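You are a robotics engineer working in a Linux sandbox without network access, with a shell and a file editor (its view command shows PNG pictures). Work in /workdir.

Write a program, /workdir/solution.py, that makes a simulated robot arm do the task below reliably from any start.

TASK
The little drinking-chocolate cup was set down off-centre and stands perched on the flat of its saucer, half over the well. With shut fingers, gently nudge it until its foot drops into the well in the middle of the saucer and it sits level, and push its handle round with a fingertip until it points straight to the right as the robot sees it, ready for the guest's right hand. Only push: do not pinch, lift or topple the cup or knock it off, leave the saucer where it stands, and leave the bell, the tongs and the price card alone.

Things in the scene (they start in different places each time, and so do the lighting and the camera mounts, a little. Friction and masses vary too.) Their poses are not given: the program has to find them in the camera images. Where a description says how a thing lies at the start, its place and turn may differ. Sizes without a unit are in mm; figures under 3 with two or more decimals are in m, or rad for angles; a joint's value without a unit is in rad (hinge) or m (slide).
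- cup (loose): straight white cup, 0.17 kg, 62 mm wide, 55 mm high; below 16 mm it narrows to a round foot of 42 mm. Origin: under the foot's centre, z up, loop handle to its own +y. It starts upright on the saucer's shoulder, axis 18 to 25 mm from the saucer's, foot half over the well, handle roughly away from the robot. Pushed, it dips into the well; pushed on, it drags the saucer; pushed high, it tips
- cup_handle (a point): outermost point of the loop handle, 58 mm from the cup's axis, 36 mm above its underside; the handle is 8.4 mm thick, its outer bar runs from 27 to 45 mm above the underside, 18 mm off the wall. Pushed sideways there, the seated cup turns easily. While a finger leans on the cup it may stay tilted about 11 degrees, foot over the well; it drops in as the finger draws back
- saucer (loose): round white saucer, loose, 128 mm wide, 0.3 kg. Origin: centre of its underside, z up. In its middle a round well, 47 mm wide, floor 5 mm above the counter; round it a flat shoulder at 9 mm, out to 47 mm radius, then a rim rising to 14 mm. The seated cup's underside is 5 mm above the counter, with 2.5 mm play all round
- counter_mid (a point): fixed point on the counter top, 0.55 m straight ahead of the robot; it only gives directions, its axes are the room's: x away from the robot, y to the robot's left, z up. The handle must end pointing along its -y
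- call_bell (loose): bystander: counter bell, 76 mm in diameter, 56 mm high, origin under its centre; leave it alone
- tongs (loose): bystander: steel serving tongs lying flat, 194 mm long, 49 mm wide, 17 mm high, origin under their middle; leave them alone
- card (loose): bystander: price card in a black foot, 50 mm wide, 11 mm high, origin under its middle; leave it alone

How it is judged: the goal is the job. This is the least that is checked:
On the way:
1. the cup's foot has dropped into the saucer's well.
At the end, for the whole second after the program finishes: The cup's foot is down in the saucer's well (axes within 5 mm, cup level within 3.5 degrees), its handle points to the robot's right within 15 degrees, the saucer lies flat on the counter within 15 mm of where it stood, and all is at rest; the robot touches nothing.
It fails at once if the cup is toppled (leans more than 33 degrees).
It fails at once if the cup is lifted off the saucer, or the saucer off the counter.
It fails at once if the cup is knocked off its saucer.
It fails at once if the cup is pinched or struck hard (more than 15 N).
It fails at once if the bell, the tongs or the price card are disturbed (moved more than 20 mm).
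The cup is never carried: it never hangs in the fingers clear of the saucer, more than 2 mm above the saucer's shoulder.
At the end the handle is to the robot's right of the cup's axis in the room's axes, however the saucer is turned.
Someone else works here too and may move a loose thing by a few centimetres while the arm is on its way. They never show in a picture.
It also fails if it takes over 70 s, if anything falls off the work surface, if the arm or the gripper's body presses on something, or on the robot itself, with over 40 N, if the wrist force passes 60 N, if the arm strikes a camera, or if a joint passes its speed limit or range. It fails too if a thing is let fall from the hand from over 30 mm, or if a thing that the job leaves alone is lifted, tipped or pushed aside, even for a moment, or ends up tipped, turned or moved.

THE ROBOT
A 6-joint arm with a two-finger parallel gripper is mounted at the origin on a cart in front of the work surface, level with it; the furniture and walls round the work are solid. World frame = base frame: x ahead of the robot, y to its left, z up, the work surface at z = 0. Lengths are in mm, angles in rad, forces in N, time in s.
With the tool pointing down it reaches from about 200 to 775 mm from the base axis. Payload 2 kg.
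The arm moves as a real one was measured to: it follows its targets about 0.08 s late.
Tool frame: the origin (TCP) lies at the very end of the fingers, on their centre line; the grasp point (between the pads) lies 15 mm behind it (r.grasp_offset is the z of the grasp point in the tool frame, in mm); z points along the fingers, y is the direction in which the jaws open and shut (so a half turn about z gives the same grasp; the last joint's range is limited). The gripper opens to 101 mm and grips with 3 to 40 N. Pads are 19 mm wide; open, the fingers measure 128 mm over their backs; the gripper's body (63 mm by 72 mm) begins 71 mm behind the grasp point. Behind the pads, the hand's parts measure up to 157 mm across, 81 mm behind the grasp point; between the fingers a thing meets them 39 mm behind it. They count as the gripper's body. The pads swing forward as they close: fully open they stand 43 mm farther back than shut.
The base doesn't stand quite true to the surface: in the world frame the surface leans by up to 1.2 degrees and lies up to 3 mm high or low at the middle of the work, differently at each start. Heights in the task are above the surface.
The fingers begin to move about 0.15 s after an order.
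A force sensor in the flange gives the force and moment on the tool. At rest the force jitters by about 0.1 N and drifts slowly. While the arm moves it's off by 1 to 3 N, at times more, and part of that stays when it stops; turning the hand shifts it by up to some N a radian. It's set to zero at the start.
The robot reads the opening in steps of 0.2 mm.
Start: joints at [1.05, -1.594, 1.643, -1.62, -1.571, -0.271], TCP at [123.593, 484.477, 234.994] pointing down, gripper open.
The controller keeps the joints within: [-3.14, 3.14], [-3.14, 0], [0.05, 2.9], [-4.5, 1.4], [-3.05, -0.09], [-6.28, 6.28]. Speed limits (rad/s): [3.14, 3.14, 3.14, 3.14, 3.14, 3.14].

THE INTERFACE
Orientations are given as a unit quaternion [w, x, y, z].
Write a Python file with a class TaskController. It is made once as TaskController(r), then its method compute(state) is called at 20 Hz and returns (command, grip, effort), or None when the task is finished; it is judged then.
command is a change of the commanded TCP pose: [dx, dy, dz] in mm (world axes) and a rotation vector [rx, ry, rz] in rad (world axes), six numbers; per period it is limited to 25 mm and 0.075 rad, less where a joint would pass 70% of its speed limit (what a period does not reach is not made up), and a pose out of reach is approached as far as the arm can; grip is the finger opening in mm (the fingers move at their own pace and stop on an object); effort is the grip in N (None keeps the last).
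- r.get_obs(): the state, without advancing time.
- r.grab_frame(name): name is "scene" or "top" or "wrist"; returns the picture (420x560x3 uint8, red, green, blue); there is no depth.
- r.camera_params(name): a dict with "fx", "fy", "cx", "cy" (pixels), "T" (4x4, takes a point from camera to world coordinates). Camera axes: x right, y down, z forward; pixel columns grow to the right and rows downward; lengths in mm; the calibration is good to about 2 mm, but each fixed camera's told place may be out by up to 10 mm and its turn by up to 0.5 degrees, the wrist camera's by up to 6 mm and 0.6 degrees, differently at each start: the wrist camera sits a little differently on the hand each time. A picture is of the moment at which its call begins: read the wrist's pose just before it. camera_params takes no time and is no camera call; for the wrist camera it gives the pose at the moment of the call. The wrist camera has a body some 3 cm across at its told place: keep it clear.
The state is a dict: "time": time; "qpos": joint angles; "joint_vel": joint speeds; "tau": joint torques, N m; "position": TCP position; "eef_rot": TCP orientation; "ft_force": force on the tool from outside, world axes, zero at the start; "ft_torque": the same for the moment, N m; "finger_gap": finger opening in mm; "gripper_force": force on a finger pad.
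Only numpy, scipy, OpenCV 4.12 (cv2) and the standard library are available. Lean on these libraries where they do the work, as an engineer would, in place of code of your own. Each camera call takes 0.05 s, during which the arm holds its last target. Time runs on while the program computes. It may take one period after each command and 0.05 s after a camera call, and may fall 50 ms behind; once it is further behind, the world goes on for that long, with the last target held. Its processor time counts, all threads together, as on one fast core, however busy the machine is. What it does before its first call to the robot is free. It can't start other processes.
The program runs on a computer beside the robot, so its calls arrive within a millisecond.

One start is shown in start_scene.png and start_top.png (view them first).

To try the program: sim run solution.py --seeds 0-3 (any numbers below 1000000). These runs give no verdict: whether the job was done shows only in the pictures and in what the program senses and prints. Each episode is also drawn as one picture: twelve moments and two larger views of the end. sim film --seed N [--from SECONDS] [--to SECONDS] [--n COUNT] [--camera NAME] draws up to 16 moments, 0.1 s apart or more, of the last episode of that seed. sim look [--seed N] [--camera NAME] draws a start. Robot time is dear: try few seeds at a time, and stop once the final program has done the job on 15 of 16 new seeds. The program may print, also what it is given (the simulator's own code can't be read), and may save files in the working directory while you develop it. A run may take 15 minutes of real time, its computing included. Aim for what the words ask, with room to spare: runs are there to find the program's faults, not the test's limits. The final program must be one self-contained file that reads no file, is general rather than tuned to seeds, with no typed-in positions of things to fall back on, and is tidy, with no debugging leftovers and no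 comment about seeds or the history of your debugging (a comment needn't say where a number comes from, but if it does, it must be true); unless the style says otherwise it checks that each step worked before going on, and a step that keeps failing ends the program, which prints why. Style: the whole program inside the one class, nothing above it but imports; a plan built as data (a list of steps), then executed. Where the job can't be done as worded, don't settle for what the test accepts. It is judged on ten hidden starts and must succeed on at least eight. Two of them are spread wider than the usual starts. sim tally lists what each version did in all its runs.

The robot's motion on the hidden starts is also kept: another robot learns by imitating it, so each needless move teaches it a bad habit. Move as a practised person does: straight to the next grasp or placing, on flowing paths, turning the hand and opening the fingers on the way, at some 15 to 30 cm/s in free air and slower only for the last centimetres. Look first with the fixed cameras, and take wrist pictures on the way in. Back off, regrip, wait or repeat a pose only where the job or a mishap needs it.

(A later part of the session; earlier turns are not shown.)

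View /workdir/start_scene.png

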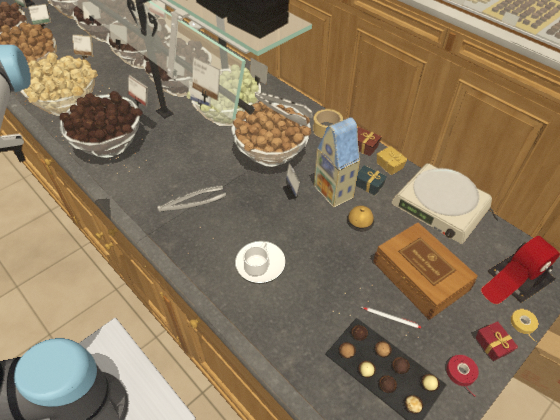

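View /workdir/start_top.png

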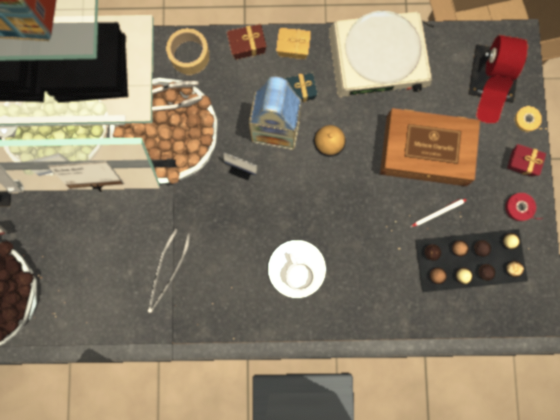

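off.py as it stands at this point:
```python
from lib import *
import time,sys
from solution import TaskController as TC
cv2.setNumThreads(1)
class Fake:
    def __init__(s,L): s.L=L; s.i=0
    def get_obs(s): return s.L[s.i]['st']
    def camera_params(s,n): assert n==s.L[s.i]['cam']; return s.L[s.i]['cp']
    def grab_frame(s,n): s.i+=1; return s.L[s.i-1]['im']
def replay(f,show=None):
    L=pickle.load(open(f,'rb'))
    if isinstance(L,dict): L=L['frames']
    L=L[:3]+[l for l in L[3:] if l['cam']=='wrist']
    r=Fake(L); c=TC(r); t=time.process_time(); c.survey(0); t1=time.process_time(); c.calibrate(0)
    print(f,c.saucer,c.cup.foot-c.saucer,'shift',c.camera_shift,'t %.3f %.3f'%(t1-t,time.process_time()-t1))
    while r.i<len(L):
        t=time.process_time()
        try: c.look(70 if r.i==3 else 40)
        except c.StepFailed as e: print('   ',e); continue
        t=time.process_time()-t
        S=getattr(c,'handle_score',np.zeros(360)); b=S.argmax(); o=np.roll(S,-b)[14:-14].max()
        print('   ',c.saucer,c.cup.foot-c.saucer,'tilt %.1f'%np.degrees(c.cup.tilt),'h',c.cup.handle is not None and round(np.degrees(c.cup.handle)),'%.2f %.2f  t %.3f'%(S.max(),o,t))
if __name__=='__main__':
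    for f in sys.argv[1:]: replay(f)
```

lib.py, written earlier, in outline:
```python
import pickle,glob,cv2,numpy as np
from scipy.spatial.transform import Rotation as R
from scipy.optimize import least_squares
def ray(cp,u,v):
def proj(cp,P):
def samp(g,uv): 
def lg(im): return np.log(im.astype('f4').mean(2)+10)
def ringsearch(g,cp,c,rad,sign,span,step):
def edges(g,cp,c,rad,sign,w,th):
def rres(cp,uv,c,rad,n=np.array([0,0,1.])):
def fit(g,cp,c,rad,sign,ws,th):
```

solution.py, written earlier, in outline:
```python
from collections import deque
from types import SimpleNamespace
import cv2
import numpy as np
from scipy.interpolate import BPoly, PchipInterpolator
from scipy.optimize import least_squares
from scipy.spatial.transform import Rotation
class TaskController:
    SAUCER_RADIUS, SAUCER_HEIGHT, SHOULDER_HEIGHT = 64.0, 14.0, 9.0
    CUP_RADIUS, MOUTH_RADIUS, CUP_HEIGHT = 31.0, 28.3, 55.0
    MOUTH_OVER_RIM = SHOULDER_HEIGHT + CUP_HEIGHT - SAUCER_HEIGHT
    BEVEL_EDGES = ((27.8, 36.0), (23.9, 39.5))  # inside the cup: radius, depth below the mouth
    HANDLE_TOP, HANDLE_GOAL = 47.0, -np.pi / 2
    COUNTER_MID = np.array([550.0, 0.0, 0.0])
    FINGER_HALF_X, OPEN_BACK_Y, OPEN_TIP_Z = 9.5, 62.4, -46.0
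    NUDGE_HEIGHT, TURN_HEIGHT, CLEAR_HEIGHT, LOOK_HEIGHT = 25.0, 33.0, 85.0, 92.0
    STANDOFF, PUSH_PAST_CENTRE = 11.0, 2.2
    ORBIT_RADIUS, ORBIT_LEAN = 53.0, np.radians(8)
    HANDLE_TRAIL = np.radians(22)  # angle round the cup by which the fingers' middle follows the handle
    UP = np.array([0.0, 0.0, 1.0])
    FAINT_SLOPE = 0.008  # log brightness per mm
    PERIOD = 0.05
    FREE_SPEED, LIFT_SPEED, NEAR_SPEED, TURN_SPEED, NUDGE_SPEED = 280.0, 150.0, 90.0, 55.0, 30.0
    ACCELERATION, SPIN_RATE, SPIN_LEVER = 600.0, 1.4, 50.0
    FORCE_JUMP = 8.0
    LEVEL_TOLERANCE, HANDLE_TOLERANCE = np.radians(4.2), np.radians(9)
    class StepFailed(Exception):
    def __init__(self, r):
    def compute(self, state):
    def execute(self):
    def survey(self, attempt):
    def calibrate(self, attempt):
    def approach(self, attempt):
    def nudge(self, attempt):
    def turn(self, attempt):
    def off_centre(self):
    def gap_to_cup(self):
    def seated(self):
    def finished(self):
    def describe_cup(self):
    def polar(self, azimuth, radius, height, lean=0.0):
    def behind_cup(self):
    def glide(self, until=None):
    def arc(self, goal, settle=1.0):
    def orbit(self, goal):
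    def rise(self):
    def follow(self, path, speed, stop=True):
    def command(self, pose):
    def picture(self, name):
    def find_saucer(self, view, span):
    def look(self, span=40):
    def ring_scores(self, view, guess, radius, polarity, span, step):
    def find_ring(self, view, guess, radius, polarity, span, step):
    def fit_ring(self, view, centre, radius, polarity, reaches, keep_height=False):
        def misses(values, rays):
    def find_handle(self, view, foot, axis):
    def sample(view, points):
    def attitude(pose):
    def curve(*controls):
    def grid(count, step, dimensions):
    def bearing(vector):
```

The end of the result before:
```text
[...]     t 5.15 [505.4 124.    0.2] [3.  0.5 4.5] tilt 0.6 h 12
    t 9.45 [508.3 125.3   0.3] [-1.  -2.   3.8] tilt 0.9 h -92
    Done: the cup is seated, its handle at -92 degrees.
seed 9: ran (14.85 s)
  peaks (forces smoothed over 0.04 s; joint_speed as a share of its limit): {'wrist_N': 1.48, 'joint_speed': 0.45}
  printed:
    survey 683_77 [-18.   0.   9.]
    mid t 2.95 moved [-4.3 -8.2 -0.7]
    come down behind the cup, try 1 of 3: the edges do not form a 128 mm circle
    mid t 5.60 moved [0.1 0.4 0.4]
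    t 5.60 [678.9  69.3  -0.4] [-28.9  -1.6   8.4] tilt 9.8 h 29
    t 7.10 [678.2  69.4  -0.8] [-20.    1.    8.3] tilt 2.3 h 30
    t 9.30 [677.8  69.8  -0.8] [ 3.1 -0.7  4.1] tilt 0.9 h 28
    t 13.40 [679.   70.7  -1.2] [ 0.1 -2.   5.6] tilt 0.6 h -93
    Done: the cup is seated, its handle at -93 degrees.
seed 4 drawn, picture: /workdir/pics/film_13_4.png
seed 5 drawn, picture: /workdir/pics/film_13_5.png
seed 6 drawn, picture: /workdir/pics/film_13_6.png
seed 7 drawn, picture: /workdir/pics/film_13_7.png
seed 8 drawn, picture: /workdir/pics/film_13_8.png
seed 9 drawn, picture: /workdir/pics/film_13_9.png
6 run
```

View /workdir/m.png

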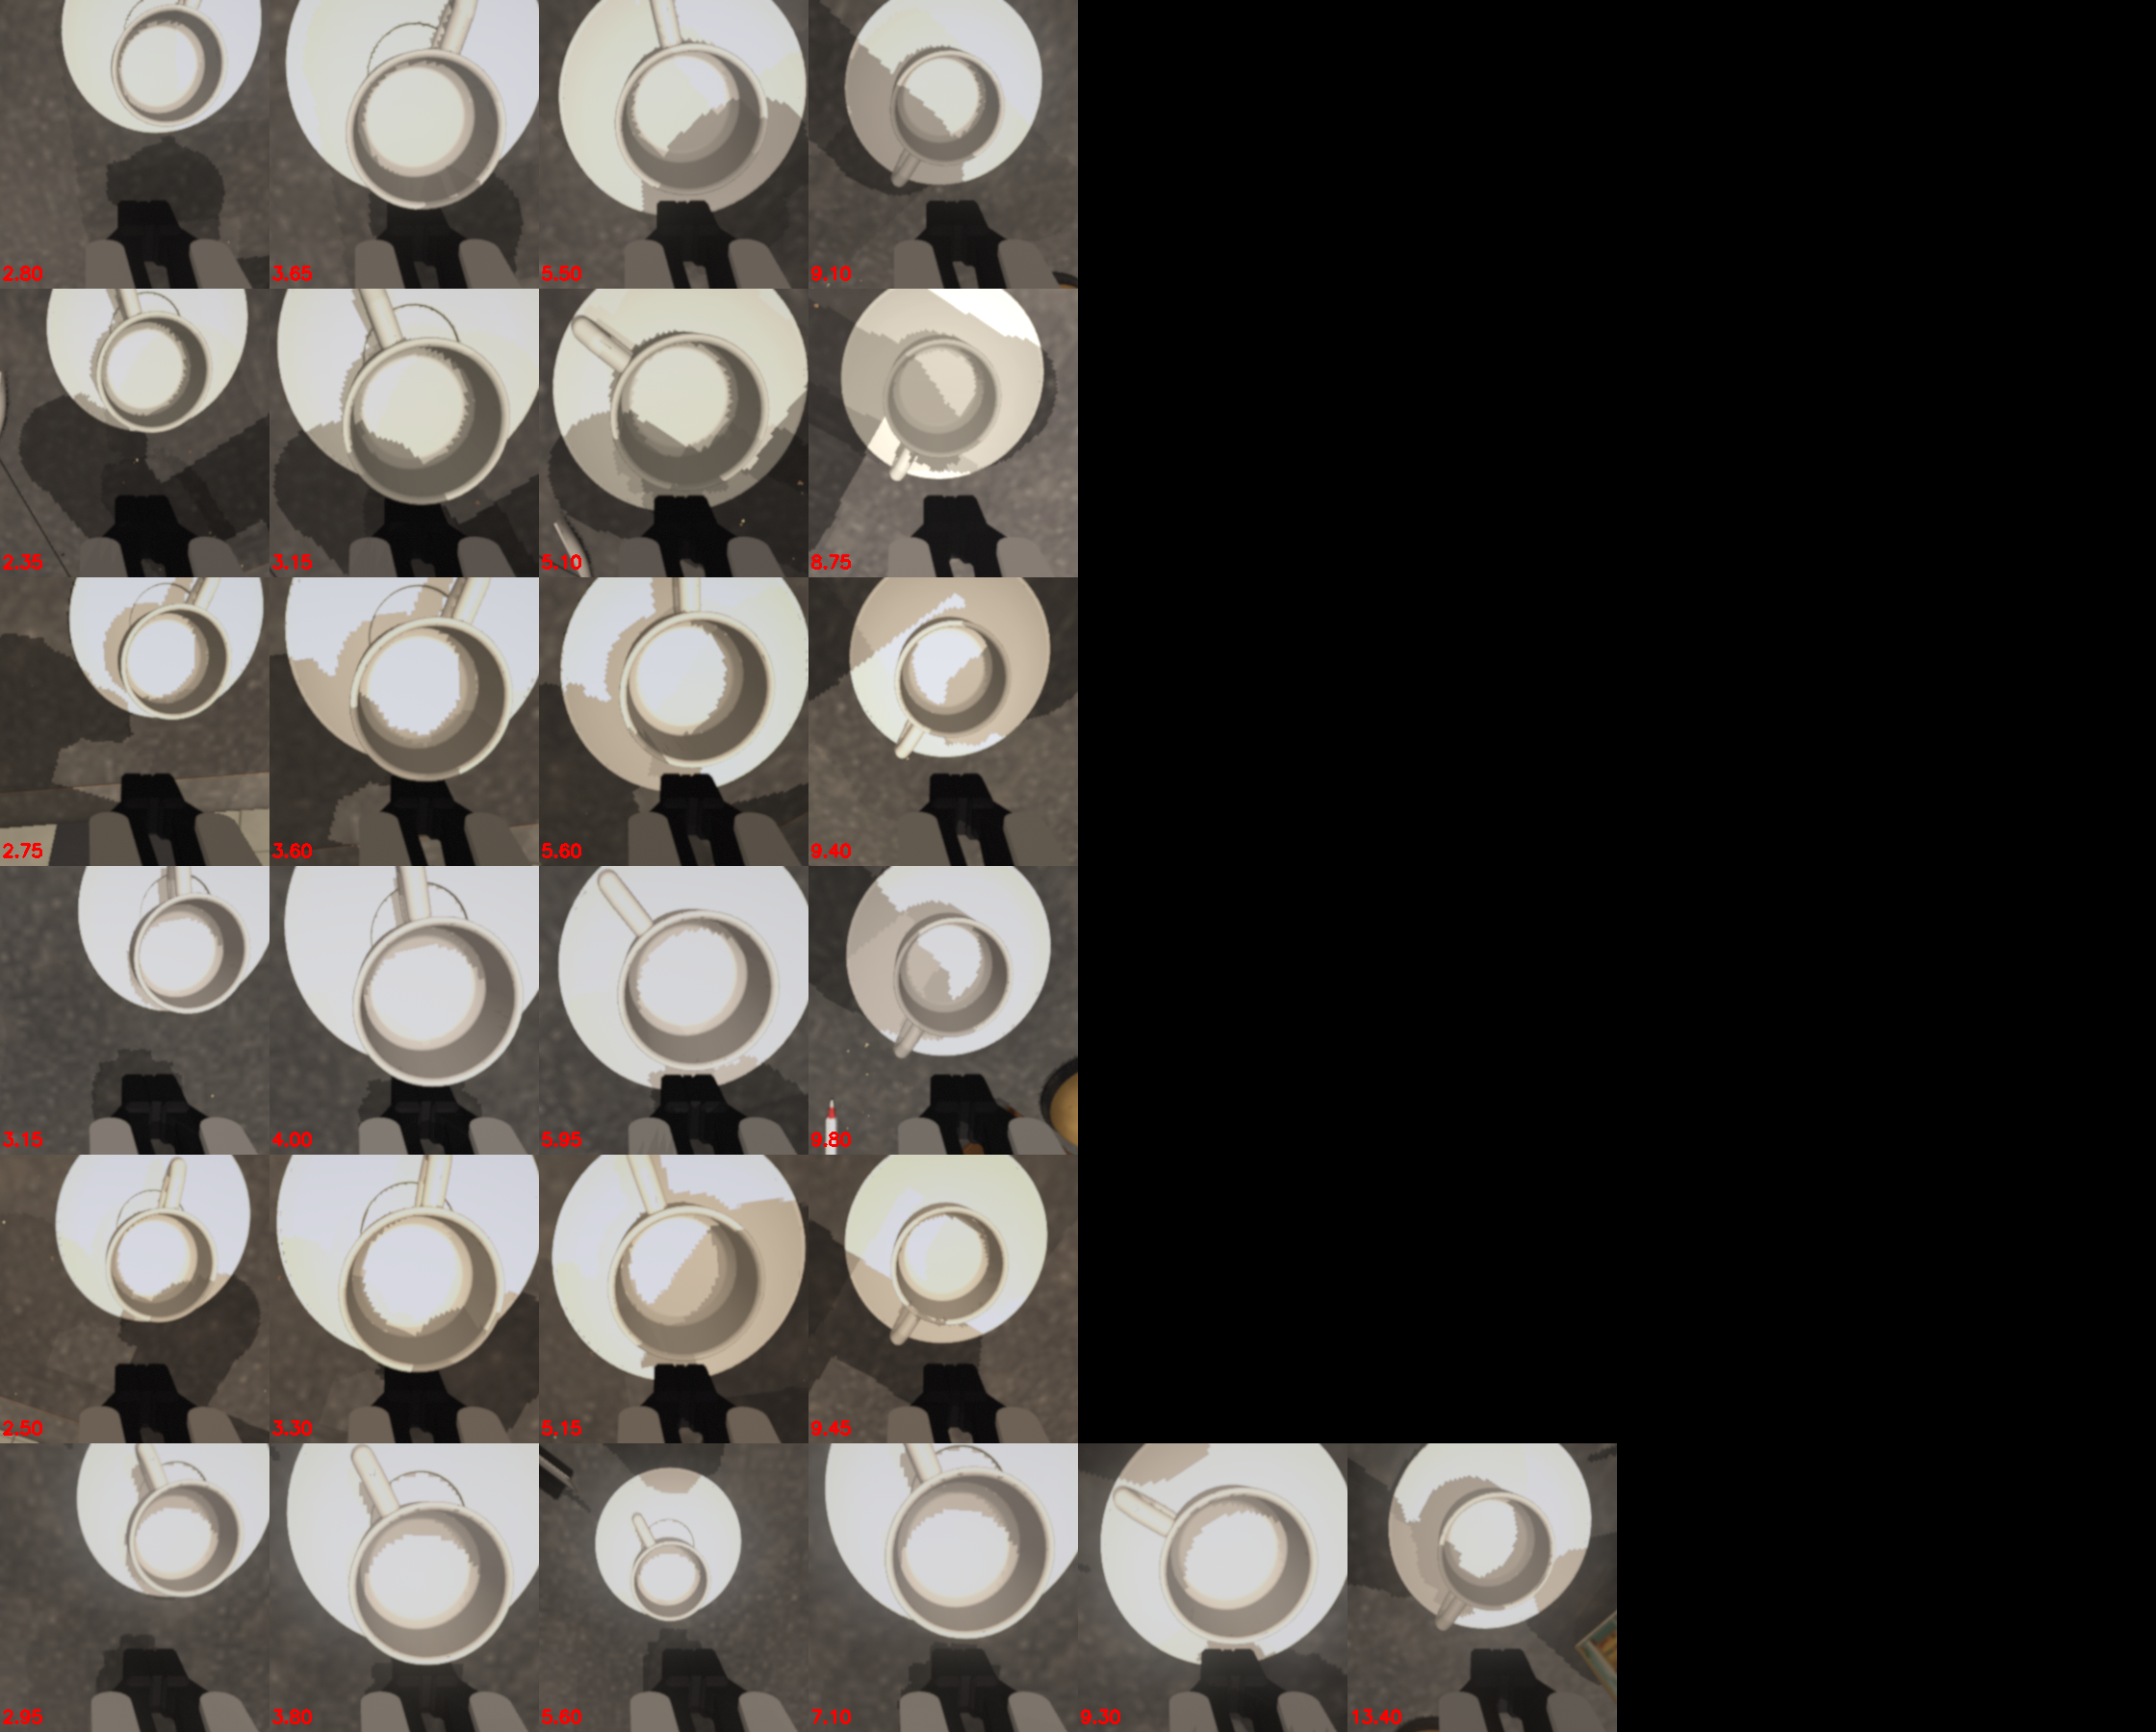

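```bash
cd /workdir; cat > t7.py <<'E'
from off import *
import solution
ls=solution.least_squares
def spy(*a,**k):
    o=ls(*a,**k); print('      n',len(o.fun),'in',(abs(o.fun)<2*k['f_scale']).sum(),'start',a[1].copy(),'->',o.x); return o
solution.least_squares=spy
for f in sys.argv[1:]: replay(f)
E
python3 t7.py d/r_683* d/r_553*
cat > t8.py <<'E'
from lib import *
import sys
out=[]
for f in sys.argv[1:]:
    L=pickle.load(open(f,'rb'))['log']; t=np.array([s['time'] for s,p in L]); P=np.array([s['position'] for s,p in L]); F=np.array([s['ft_force'] for s,p in L]); C=np.array([p for s,p in L])
    j=max(np.linalg.norm(F[7:]-F[:-7],axis=1)); print(f,'force jump %.1f'%j,'end err',P[-1]-C[-1,:3],'q6 %.2f'%L[-1][0]['qpos'][5],'gaps',np.diff(t)[np.diff(t)>.06],t[0])
    im=np.full((300,1700,3),255,'u1'); v=np.linalg.norm(np.diff(P,axis=0),axis=1)/np.diff(t); w=np.array([abs(s['joint_vel'][5]) for s,p in L])
    for y,c,tt in ((v,(0,0,255),t[1:]),(P[:,2],(255,0,0),t),(w*100,(0,160,0),t),(np.linalg.norm(F,axis=1)*20,(0,0,0),t)): cv2.polylines(im,[np.c_[tt*150,295-y].astype('i4')],False,c)
    out.append(im)
cv2.imwrite('m2.png',np.vstack(out[:4]))
E
python3 t8.py d/r_*
```

View /workdir/m2.png

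View /workdir/pics/film_13_9.png

```text
      n 120 in 120 start [690.  76.] -> [689.27  74.29]
      n 120 in 120 start [689.27  74.29] -> [689.23  74.35]
      n 120 in 116 start [677.23  82.35] -> [677.08  79.78]
      n 118 in 117 start [677.08  79.78] -> [677.07  79.88]
d/r_683_77.pk [683.15  77.11   0.  ] [-18.   0.   9.] shift [ 0.  -3.6  0.8] t 0.028 0.053
      n 80 in 71 start [677.15  69.11  14.  ] -> [678.86  68.96  13.31]
      n 77 in 72 start [678.86  68.96  13.31] -> [678.86  68.95  13.26]
      n 120 in 120 start [658.86  69.95  61.26] -> [658.91  70.1   62.52]
      n 120 in 120 start [658.91  70.1   62.52] -> [658.9   70.11  62.52]
    [678.86  68.95  -0.74] [-19.97   1.16   8.26] tilt 1.8 h 29 1.20 0.25  t 0.037
      n 68 in 9 start [666.86  66.95  13.26] -> [669.68  68.02  17.53]
      n 43 in 17 start [669.68  68.02  17.53] -> [669.41  68.42  17.82]
    the edges do not form a 128 mm circle
      n 120 in 107 start [676.86  68.95  13.26] -> [678.93  69.33  13.73]
      n 111 in 107 start [678.93  69.33  13.73] -> [678.94  69.33  13.62]
      n 120 in 120 start [658.94  70.33  61.62] -> [659.03  70.19  62.21]
      n 120 in 120 start [659.03  70.19  62.21] -> [659.03  70.19  62.22]
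    [678.94  69.33  -0.38] [-28.94  -1.55   8.4 ] tilt 9.8 h 29 1.28 0.29  t 0.036
      n 68 in 47 start [670.94  69.33  13.62] -> [678.11  69.43  13.16]
      n 56 in 53 start [678.11  69.43  13.16] -> [678.19  69.43  13.15]
      n 120 in 115 start [658.19  70.43  61.15] -> [658.18  70.46  62.44]
      n 120 in 115 start [658.18  70.46  62.44] -> [658.18  70.45  62.41]
    [678.19  69.43  -0.85] [-20.02   1.03   8.26] tilt 2.3 h 30 0.62 0.27  t 0.038
      n 88 in 83 start [678.19  69.43  13.15] -> [677.77  69.77  13.23]
      n 89 in 86 start [677.77  69.77  13.23] -> [677.76  69.79  13.2 ]
      n 120 in 112 start [681.76  68.79  61.2 ] -> [680.82  69.1   58.36]
      n 120 in 113 start [680.82  69.1   58.36] -> [680.81  69.11  58.33]
    [677.76  69.79  -0.8 ] [ 3.05 -0.68  4.13] tilt 0.9 h 28 1.18 0.35  t 0.036
      n 90 in 89 start [679.76  69.79  13.2 ] -> [679.05  70.67  12.7 ]
      n 94 in 92 start [679.05  70.67  12.7 ] -> [679.03  70.68  12.75]
      n 120 in 110 start [679.03  68.68  60.75] -> [679.18  68.71  59.45]
      n 113 in 111 start [679.18  68.71  59.45] -> [679.18  68.7   59.39]
    [679.03  70.68  -1.25] [ 0.15 -1.98  5.64] tilt 0.6 h -93 1.13 0.24  t 0.036
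      n 120 in 120 start [558. 180.] -> [557.09 181.52]
      n 120 in 120 start [557.09 181.52] -> [556.94 181.35]
      n 112 in 98 start [548.94 185.35] -> [549.77 183.65]
      n 108 in 100 start [549.77 183.65] -> [549.74 183.68]
d/r_553_182.pk [553.34 182.51   0.  ] [-19.5  10.5   9. ] shift [0.2 0.2 1.2] t 0.025 0.036
      n 74 in 66 start [551.34 182.51  14.  ] -> [552.4  181.47  14.59]
      n 74 in 67 start [552.4  181.47  14.59] -> [552.4  181.46  14.53]
      n 120 in 120 start [532.4  191.46  62.53] -> [532.72 191.56  64.01]
      n 120 in 120 start [532.72 191.56  64.01] -> [532.73 191.55  64.03]
    [552.4  181.46   0.53] [-19.67  10.1    8.5 ] tilt 2.0 h -5 0.83 0.53  t 0.037
      n 57 in 51 start [552.4  181.46  14.53] -> [552.94 181.69  14.9 ]
      n 55 in 53 start [552.94 181.69  14.9 ] -> [552.93 181.69  14.88]
      n 120 in 113 start [532.93 191.69  62.88] -> [533.32 191.71  64.65]
      n 120 in 114 start [533.32 191.71  64.65] -> [533.33 191.71  64.72]
    [552.93 181.69   0.88] [-19.6   10.02   8.84] tilt 2.0 h -5 1.30 0.43  t 0.036
      n 87 in 80 start [552.93 181.69  14.88] -> [553.15 182.27  15.17]
      n 86 in 83 start [553.15 182.27  15.17] -> [553.16 182.27  15.17]
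      n 91 in 84 start [555.16 179.27  63.17] -> [555.48 180.44  61.32]
      n 120 in 113 start [555.48 180.44  61.32] -> [555.46 180.56  61.1 ]
    [553.16 182.27   1.17] [ 2.29 -1.71  4.93] tilt 0.6 h -4 1.39 0.37  t 0.036
      n 93 in 92 start [555.16 180.27  15.17] -> [554.76 179.71  15.62]
      n 97 in 97 start [554.76 179.71  15.62] -> [554.76 179.71  15.65]
      n 110 in 110 start [550.76 178.71  63.65] -> [551.21 178.54  61.6 ]
      n 120 in 120 start [551.21 178.54  61.6 ] -> [551.26 178.54  61.51]
    [554.76 179.71   1.65] [-3.5  -1.18  4.86] tilt 1.4 h -88 1.23 0.16  t 0.035
d/r_458_-41.pk force jump 3.1 end err [ 0.24 -0.18 -0.42] q6 3.75 gaps [0.2 0.1 0.1 0.1] 0.0
d/r_512_121.pk force jump 2.9 end err [ 0.24 -0.11 -0.45] q6 4.11 gaps [0.2 0.1 0.1 0.1] 0.0
d/r_553_182.pk force jump 2.9 end err [ 0.25 -0.1  -0.38] q6 4.22 gaps [0.2 0.1 0.1 0.1] 0.0
d/r_586_14.pk force jump 3.1 end err [ 0.25 -0.14 -0.35] q6 3.93 gaps [0.2 0.1 0.1 0.1] 0.0
d/r_617_-94.pk force jump 3.0 end err [ 0.21 -0.17 -0.35] q6 3.78 gaps [0.2 0.1 0.1 0.1] 0.0
d/r_683_77.pk force jump 3.3 end err [ 0.26 -0.13 -0.32] q6 4.05 gaps [0.2 0.1 0.1 0.1 0.1 0.1] 0.0
```

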